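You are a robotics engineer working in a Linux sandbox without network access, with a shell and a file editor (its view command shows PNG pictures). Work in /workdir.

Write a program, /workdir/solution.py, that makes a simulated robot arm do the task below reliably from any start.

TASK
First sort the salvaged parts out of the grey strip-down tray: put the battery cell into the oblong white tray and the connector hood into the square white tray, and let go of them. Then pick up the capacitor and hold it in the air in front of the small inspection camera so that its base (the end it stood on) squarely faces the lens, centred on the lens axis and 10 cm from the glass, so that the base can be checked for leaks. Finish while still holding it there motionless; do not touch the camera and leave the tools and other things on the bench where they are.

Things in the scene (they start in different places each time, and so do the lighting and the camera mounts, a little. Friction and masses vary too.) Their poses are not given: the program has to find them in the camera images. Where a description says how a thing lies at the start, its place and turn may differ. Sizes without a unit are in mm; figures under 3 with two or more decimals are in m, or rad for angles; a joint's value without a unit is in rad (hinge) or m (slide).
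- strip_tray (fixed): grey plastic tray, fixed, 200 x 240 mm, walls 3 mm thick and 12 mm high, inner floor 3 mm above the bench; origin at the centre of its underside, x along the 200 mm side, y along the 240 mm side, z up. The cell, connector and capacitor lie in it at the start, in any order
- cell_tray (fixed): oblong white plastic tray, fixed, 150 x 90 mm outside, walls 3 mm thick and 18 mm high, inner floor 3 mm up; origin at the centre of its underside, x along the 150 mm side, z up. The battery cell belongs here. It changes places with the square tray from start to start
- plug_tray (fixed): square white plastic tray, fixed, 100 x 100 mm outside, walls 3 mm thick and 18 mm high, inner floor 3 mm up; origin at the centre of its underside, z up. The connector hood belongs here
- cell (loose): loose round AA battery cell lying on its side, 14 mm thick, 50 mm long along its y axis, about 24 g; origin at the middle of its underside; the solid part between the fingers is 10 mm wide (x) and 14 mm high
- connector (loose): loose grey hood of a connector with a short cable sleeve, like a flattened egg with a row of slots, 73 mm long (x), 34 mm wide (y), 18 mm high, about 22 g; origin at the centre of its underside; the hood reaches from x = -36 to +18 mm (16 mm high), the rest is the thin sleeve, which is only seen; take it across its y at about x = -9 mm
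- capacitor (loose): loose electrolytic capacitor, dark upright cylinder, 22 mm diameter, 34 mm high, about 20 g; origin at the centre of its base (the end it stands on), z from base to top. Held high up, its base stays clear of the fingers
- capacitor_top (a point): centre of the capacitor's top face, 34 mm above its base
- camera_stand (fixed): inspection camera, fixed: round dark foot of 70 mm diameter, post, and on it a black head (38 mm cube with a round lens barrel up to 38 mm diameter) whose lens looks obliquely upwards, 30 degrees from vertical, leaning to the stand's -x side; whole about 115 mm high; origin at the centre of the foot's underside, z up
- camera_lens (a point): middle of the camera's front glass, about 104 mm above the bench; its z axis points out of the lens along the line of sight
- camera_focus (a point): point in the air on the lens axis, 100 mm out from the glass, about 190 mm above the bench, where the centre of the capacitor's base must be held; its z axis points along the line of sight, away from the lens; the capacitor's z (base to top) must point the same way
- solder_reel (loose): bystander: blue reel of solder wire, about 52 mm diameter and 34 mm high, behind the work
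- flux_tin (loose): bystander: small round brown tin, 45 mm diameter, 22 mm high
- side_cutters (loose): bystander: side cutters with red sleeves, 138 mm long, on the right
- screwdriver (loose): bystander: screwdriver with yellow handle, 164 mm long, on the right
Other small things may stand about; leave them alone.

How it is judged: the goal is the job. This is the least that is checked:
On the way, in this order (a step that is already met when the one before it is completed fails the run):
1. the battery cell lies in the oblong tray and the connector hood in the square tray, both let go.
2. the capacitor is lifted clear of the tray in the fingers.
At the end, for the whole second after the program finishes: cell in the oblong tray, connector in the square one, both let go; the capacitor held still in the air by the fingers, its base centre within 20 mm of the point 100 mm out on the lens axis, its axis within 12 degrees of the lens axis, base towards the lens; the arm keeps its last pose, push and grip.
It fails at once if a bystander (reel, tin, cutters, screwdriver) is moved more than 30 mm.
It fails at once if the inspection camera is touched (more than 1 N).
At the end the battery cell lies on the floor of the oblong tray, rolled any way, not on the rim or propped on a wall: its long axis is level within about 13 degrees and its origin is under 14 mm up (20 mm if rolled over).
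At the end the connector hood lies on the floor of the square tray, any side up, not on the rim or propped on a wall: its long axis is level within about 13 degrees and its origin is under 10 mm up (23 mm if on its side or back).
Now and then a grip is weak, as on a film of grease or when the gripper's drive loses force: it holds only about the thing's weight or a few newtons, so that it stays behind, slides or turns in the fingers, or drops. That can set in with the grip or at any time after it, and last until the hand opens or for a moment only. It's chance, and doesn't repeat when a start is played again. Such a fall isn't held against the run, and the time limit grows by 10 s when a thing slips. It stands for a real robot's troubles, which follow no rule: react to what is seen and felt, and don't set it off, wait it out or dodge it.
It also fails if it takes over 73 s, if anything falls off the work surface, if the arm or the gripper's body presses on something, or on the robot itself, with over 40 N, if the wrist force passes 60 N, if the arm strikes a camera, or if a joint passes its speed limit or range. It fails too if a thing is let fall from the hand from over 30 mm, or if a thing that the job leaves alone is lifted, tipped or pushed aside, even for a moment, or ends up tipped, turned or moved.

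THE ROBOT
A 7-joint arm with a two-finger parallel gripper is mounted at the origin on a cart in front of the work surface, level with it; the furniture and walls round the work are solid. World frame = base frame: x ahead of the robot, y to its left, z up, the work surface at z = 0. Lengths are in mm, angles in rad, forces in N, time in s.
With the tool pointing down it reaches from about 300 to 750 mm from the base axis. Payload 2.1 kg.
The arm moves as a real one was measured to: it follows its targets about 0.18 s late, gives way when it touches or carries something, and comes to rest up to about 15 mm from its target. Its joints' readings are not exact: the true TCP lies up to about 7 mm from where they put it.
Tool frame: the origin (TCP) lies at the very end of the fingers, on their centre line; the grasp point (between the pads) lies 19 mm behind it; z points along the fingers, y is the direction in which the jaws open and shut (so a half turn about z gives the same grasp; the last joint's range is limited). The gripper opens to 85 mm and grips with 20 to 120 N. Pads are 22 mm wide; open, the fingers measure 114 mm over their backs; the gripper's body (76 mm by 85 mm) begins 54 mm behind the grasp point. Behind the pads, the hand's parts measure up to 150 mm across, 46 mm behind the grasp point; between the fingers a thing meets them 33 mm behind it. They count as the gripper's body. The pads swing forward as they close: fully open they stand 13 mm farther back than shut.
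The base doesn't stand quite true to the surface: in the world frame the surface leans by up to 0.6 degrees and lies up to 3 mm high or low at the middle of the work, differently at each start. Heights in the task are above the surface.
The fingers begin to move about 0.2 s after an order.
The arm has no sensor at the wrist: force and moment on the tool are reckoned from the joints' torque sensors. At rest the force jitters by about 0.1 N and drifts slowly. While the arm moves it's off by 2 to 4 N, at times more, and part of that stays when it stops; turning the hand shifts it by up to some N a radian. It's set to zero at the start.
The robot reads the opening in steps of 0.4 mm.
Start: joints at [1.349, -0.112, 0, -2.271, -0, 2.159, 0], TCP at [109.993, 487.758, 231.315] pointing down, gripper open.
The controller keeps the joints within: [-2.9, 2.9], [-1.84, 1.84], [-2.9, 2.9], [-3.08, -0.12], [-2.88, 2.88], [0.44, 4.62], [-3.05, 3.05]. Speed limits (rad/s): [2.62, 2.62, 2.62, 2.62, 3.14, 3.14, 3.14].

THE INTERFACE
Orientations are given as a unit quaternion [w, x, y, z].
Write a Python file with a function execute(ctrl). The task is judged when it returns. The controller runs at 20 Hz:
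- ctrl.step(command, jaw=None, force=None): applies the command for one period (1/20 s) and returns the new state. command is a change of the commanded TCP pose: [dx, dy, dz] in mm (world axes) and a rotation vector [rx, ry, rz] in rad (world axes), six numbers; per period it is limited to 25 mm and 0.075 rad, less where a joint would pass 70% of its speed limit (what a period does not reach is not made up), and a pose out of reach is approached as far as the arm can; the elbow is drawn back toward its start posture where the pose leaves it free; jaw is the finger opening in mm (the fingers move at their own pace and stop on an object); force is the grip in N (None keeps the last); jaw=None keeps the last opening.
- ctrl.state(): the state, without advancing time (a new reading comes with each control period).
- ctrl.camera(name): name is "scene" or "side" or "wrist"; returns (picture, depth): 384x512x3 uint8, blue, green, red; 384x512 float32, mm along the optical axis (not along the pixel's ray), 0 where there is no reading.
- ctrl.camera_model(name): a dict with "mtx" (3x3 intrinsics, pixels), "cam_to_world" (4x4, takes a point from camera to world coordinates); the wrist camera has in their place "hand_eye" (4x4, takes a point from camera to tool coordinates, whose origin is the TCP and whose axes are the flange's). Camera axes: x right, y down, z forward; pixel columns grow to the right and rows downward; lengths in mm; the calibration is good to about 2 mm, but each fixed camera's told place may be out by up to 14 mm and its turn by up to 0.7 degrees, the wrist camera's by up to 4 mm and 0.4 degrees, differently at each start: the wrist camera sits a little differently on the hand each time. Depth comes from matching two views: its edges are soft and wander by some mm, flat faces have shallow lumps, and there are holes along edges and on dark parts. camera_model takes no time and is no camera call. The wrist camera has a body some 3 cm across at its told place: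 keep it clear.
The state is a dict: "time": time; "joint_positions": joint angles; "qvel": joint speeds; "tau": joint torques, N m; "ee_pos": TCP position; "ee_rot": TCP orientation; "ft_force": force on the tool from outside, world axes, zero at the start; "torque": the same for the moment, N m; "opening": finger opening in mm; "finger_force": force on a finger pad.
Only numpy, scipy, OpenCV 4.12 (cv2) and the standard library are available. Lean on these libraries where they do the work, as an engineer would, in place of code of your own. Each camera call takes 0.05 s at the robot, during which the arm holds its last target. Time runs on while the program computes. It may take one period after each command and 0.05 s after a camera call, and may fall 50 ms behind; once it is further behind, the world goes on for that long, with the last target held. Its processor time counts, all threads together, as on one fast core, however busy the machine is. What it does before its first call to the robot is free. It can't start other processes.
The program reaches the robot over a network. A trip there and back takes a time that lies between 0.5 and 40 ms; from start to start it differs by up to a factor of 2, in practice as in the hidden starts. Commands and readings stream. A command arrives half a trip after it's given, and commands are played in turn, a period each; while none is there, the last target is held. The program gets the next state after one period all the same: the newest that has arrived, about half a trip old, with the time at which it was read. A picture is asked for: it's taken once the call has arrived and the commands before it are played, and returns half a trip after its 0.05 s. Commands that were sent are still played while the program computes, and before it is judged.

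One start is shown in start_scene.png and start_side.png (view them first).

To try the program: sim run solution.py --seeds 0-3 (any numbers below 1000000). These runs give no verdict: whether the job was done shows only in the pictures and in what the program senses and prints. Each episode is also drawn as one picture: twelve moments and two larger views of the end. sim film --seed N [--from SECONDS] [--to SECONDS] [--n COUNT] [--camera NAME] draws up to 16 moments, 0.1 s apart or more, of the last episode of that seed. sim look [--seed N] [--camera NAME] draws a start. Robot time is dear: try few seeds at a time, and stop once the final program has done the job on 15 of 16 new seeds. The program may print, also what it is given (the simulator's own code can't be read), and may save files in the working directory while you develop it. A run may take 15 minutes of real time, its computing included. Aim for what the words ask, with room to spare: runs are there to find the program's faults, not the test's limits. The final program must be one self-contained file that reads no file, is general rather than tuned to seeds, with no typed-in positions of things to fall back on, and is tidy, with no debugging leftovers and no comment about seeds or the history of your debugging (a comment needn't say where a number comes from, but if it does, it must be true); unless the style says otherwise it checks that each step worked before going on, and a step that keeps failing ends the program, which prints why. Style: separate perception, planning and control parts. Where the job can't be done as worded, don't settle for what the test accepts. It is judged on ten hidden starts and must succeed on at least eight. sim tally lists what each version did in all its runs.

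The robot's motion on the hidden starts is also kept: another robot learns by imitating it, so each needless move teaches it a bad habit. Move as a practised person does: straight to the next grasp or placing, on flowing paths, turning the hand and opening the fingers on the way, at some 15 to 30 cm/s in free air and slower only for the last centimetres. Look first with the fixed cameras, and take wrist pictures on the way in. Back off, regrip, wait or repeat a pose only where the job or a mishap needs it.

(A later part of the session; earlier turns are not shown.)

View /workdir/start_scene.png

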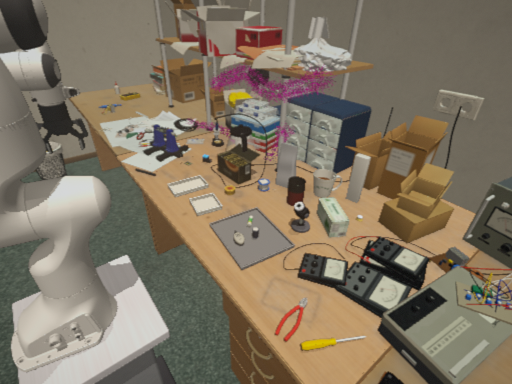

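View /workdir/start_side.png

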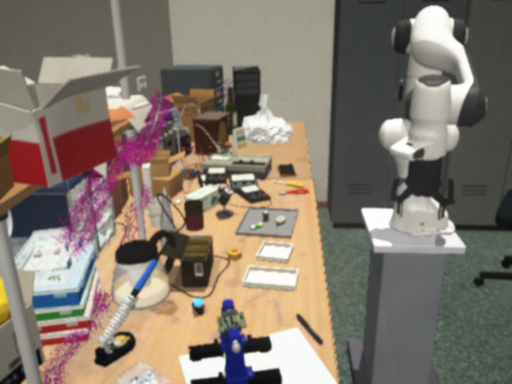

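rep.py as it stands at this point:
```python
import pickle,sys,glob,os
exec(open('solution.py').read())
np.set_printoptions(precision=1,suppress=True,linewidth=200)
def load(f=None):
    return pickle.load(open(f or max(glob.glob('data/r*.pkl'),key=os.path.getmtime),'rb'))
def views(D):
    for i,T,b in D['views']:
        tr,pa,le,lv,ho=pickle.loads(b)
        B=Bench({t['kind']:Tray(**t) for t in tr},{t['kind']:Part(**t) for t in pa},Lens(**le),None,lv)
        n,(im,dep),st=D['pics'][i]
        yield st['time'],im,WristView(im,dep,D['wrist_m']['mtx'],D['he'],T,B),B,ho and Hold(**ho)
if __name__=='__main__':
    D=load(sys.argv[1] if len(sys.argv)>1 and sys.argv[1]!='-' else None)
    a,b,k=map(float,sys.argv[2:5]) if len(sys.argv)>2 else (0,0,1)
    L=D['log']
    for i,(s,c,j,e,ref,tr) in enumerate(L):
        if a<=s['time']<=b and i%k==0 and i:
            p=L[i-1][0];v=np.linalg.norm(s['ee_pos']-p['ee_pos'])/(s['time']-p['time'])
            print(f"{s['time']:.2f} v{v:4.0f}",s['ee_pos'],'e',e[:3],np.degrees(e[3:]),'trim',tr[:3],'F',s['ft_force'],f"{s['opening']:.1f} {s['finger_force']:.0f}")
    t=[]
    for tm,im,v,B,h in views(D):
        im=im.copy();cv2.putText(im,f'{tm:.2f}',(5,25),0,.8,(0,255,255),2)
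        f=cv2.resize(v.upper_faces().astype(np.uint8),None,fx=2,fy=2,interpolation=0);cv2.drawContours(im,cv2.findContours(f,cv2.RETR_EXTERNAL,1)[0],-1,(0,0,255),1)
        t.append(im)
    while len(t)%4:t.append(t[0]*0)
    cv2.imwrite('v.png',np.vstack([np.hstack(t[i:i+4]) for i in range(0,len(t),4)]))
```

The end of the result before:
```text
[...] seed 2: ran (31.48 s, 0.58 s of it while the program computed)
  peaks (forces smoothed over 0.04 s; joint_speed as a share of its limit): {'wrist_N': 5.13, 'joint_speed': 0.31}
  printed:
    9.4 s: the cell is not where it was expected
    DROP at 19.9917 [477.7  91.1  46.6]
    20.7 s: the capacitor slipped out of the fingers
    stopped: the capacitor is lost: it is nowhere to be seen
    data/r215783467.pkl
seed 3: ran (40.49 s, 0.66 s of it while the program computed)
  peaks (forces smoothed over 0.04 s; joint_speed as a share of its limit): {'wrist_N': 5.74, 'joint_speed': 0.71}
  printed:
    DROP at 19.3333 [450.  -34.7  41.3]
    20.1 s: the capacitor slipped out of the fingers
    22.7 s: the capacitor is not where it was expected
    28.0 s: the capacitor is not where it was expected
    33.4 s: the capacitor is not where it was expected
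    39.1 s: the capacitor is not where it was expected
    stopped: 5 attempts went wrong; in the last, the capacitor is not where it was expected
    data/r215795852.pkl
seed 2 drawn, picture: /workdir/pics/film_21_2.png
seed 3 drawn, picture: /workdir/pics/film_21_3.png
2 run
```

```bash
cd /workdir; python3 rep.py data/r215783467.pkl; cp v.png v2.png; python3 rep.py data/r215795852.pkl
```

View /workdir/v2.png

View /workdir/v.png

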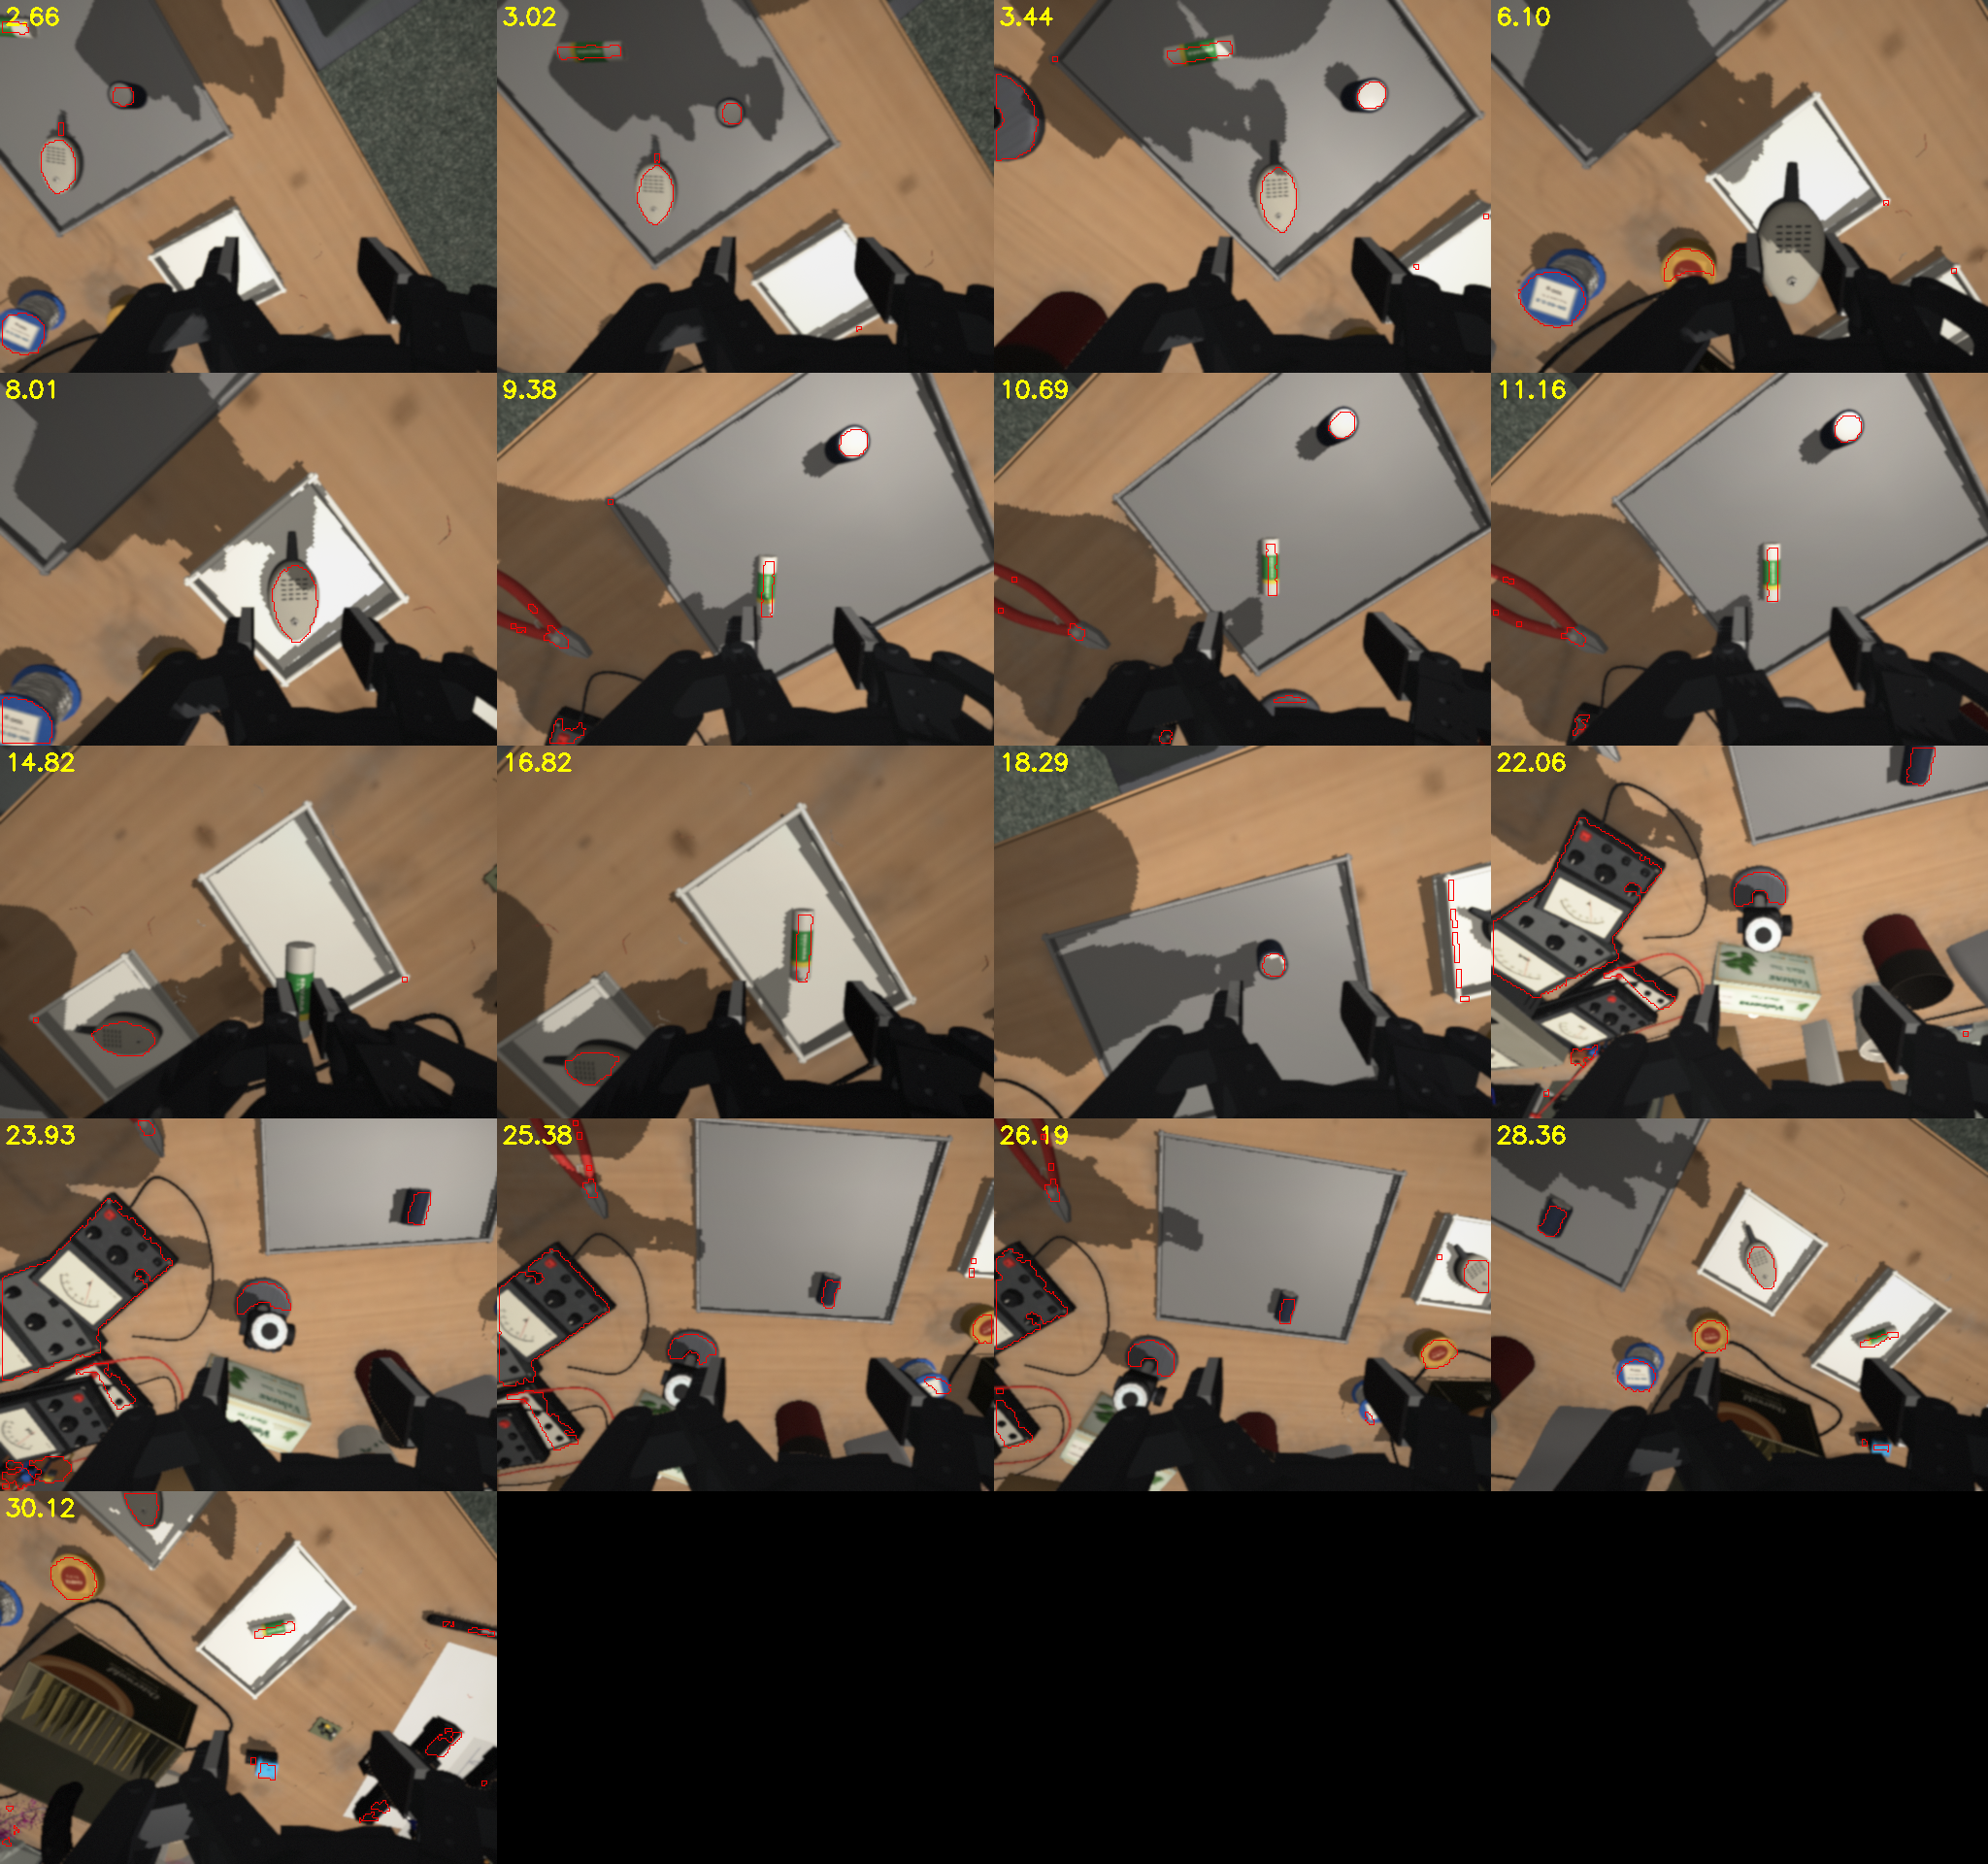

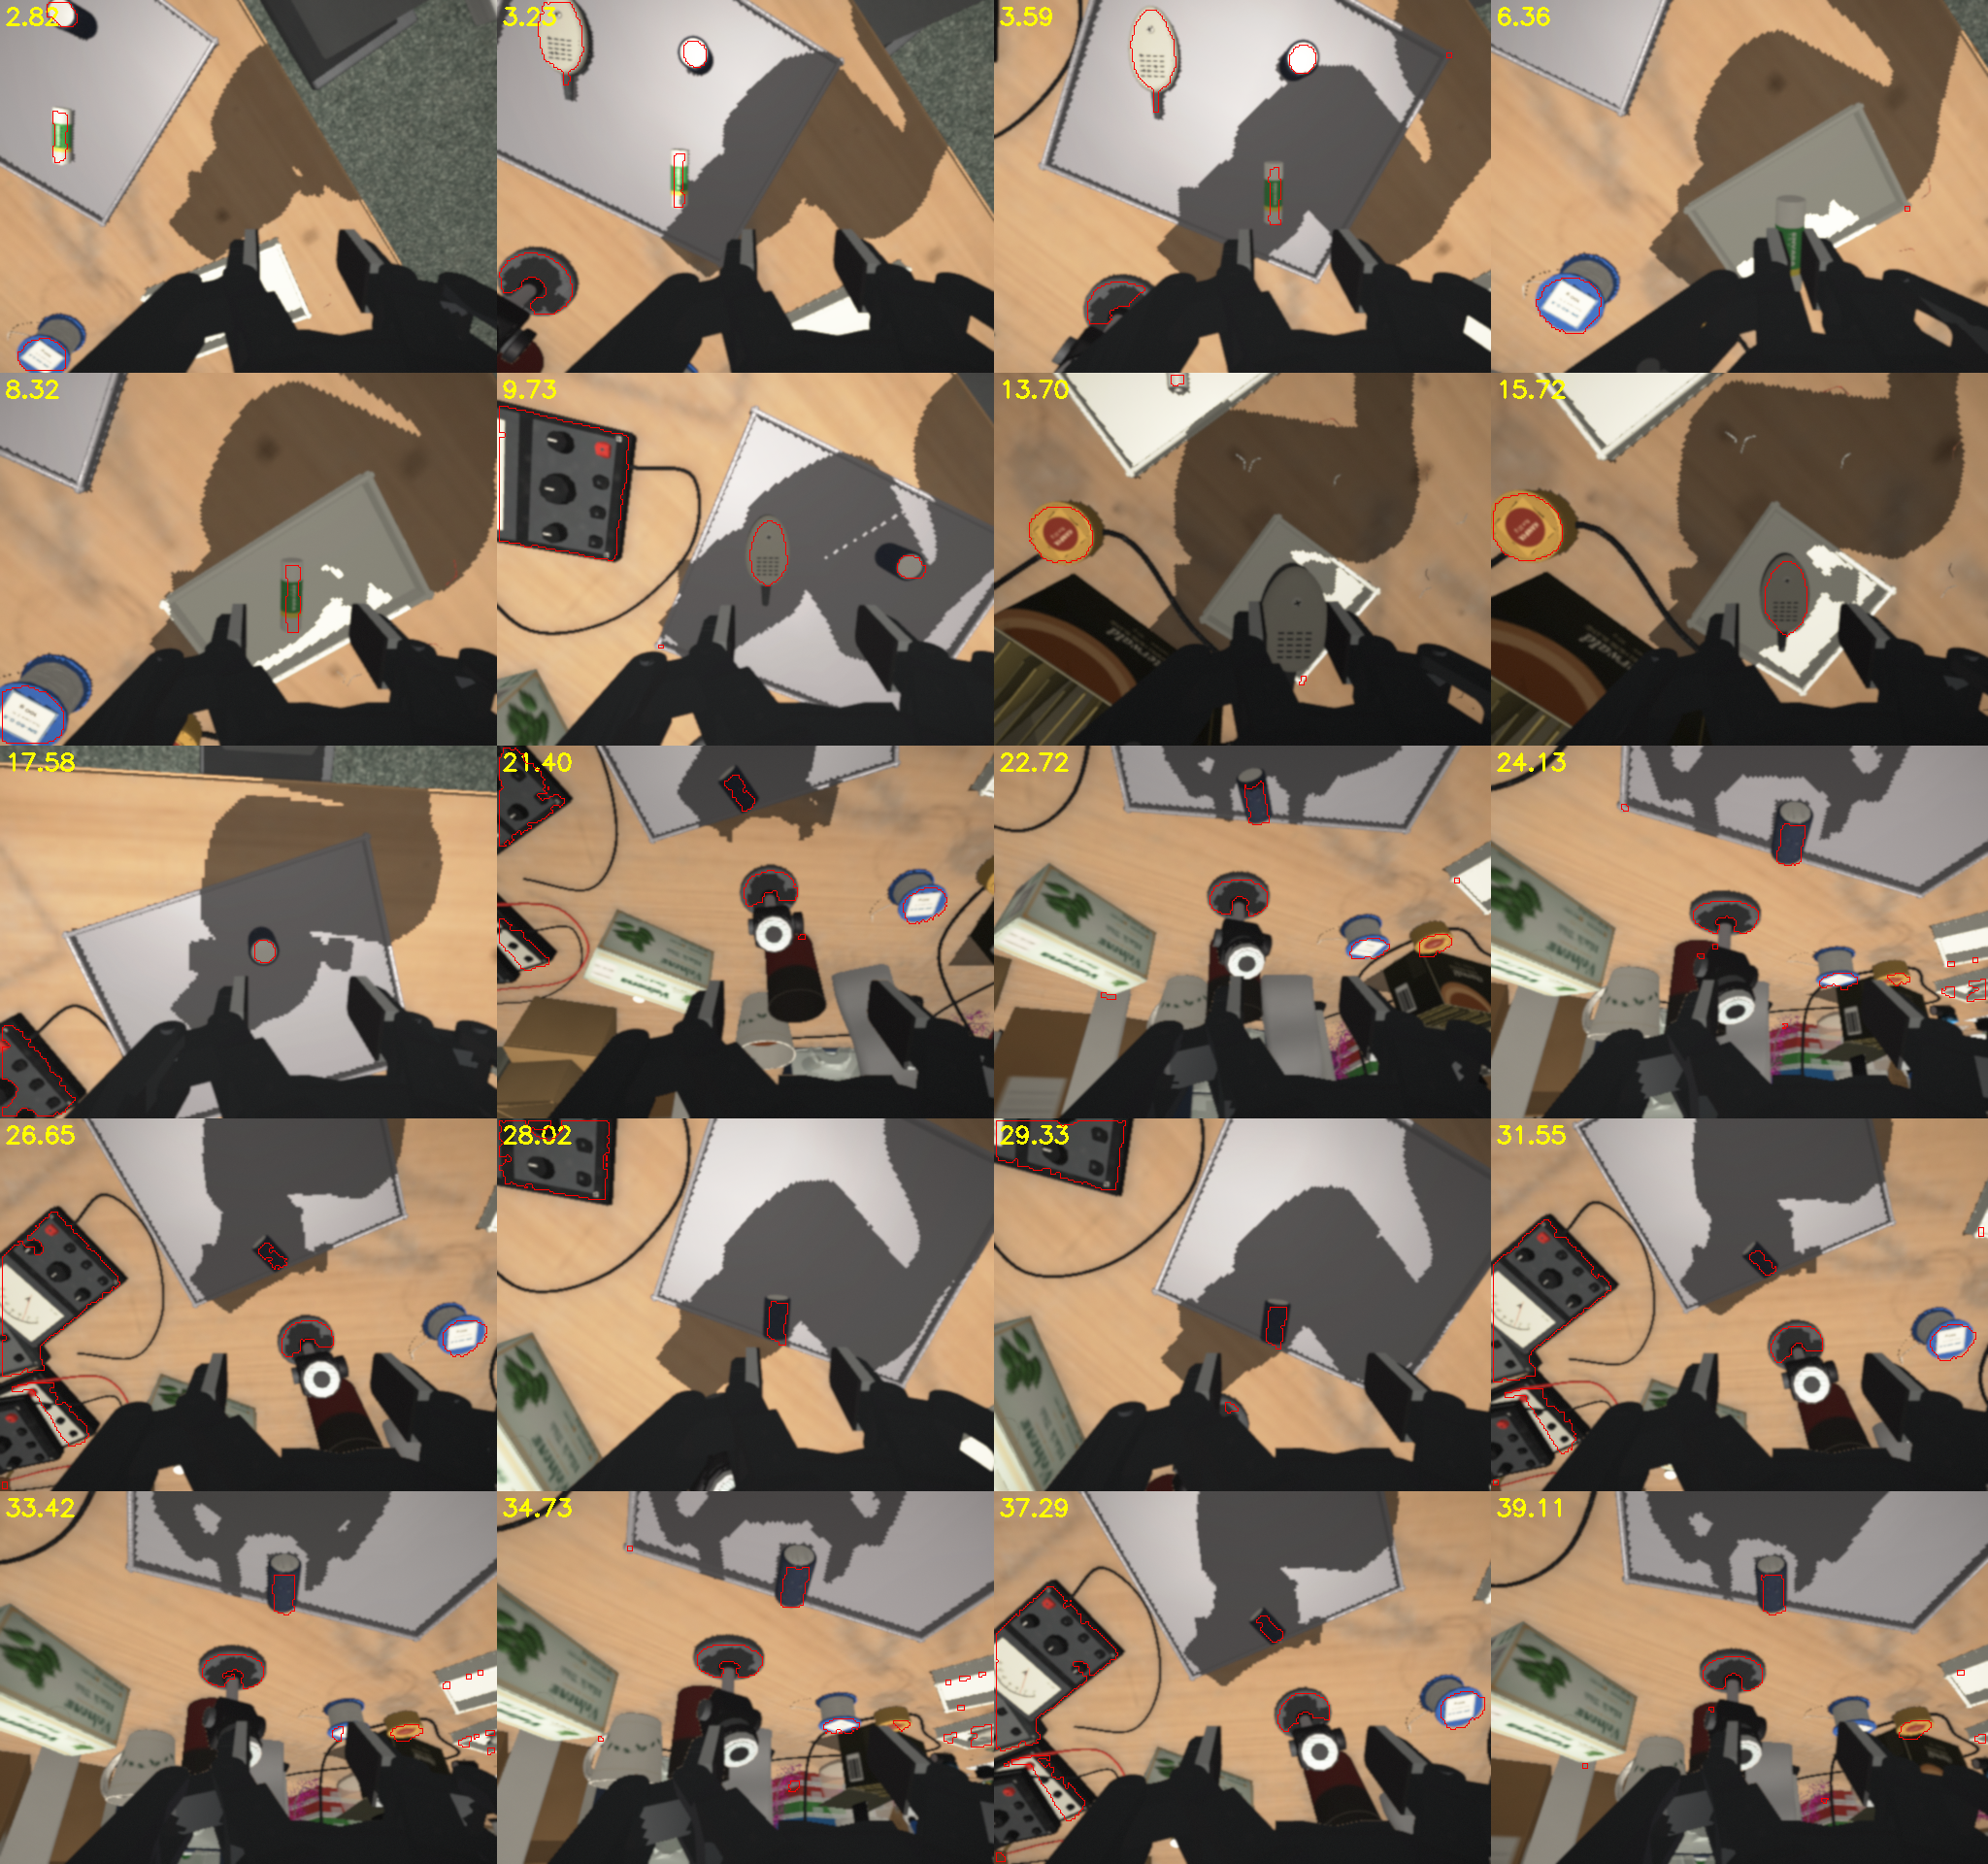

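```bash
cd /workdir; cat > t_cap.py <<'E'
from rep import *
tiles=[]
for f,t0 in (('data/r215783467.pkl',21),('data/r215795852.pkl',21)):
  for tm,im,v,B,h in views(load(f)):
    if tm<t0: continue
    for face in blobs(v.upper_faces(),15):
        p=v.points[face].astype(float)
        if B.trays['strip'].outside(p.mean(0)[:2])>0: continue
        _,ax=principal_axes(p[:,:2]);l=to_local(p[:,:2],0,bearing(ax[0]));lo,hi=np.percentile(l,[1,99],axis=0)
        print(round(tm,2),p.mean(0),round(np.degrees(bearing(ax[0]))%180),hi-lo+np.median(v.pixel_size[face]),np.percentile(v.height[face],85).round(1),np.median(v.warmth[face]).round(2),np.median(v.brightness[face]).round(),(face&v.fringe).sum(),np.median(im[::2,::2][face],0))
        r,c=(np.argwhere(face).mean(0)*2).astype(int);pad=cv2.copyMakeBorder(im,50,50,50,50,0)
        tiles.append(cv2.resize(cv2.convertScaleAbs(pad[r+5:r+95,c+5:c+95],alpha=1.7),None,fx=4,fy=4,interpolation=cv2.INTER_CUBIC))
while len(tiles)%5:tiles.append(tiles[0]*0)
cv2.imwrite('v.png',np.vstack([np.hstack(tiles[i:i+5]) for i in range(0,len(tiles),5)]))
E
python3 t_cap.py; sim film --seed 1 --from 22 --to 23 --n 1 --camera side; sim look --seed 1 --camera foo
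```

View /workdir/v.png

```text
22.06 [578.2  67.6  25.6] 11 [36.7 26.8] 24.8 -0.3 52.0 24 [63. 50. 44.]
23.93 [577.5  64.8  24. ] 179 [32.7 28.2] 25.0 -0.3 52.0 0 [64. 49. 43.]
25.38 [579.2  65.3  25.6] 1 [44.5 23.4] 25.3 -0.3 50.0 0 [61. 47. 42.]
26.19 [579.2  65.5  27.1] 177 [39.2 17.1] 25.4 -0.31 50.0 0 [61.  47.  41.5]
28.36 [579.8  69.9  27.2] 162 [44.7 20. ] 25.1 -0.32 42.0 0 [51. 39. 34.]
21.4 [581.9 -29.6  26.4] 40 [31.6 15.7] 25.3 -0.23 27.0 0 [32. 25. 23.]
22.72 [580.3 -31.5  24.2] 36 [40.7 16.6] 24.9 -0.29 55.0 0 [66. 52. 47.]
24.13 [577.4 -32.5  22.7] 45 [43.3 16.7] 24.8 -0.3 60.0 0 [72. 57. 51.]
26.65 [582.  -32.   25.7] 46 [32.8 16.6] 25.3 -0.23 30.0 0 [36. 29. 26.]
28.02 [583.5 -31.3  24.2] 45 [43.7 17.8] 24.9 -0.23 35.0 0 [41. 34. 30.]
29.33 [583.2 -31.4  24.6] 44 [41.8 16. ] 25.1 -0.23 32.0 0 [38. 31. 28.]
31.55 [582.5 -31.6  25.8] 43 [32.6 14.7] 25.3 -0.22 30.0 0 [35. 29. 26.]
33.42 [578.4 -32.5  23.2] 46 [47.  15.5] 25.2 -0.3 59.0 0 [71. 56. 50.]
34.73 [577.6 -33.2  22.9] 41 [40.6 16.2] 25.1 -0.3 60.0 0 [72. 57. 51.]
37.29 [582.7 -31.3  25.7] 39 [33.4 16. ] 25.0 -0.22 31.0 0 [36. 29. 27.]
39.11 [578.7 -31.7  23.2] 43 [50.1 16.6] 25.1 -0.3 58.0 0 [69. 54. 49.]
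picture: /workdir/pics/part_0_1.png
refused: cameras: scene, side, wrist
```

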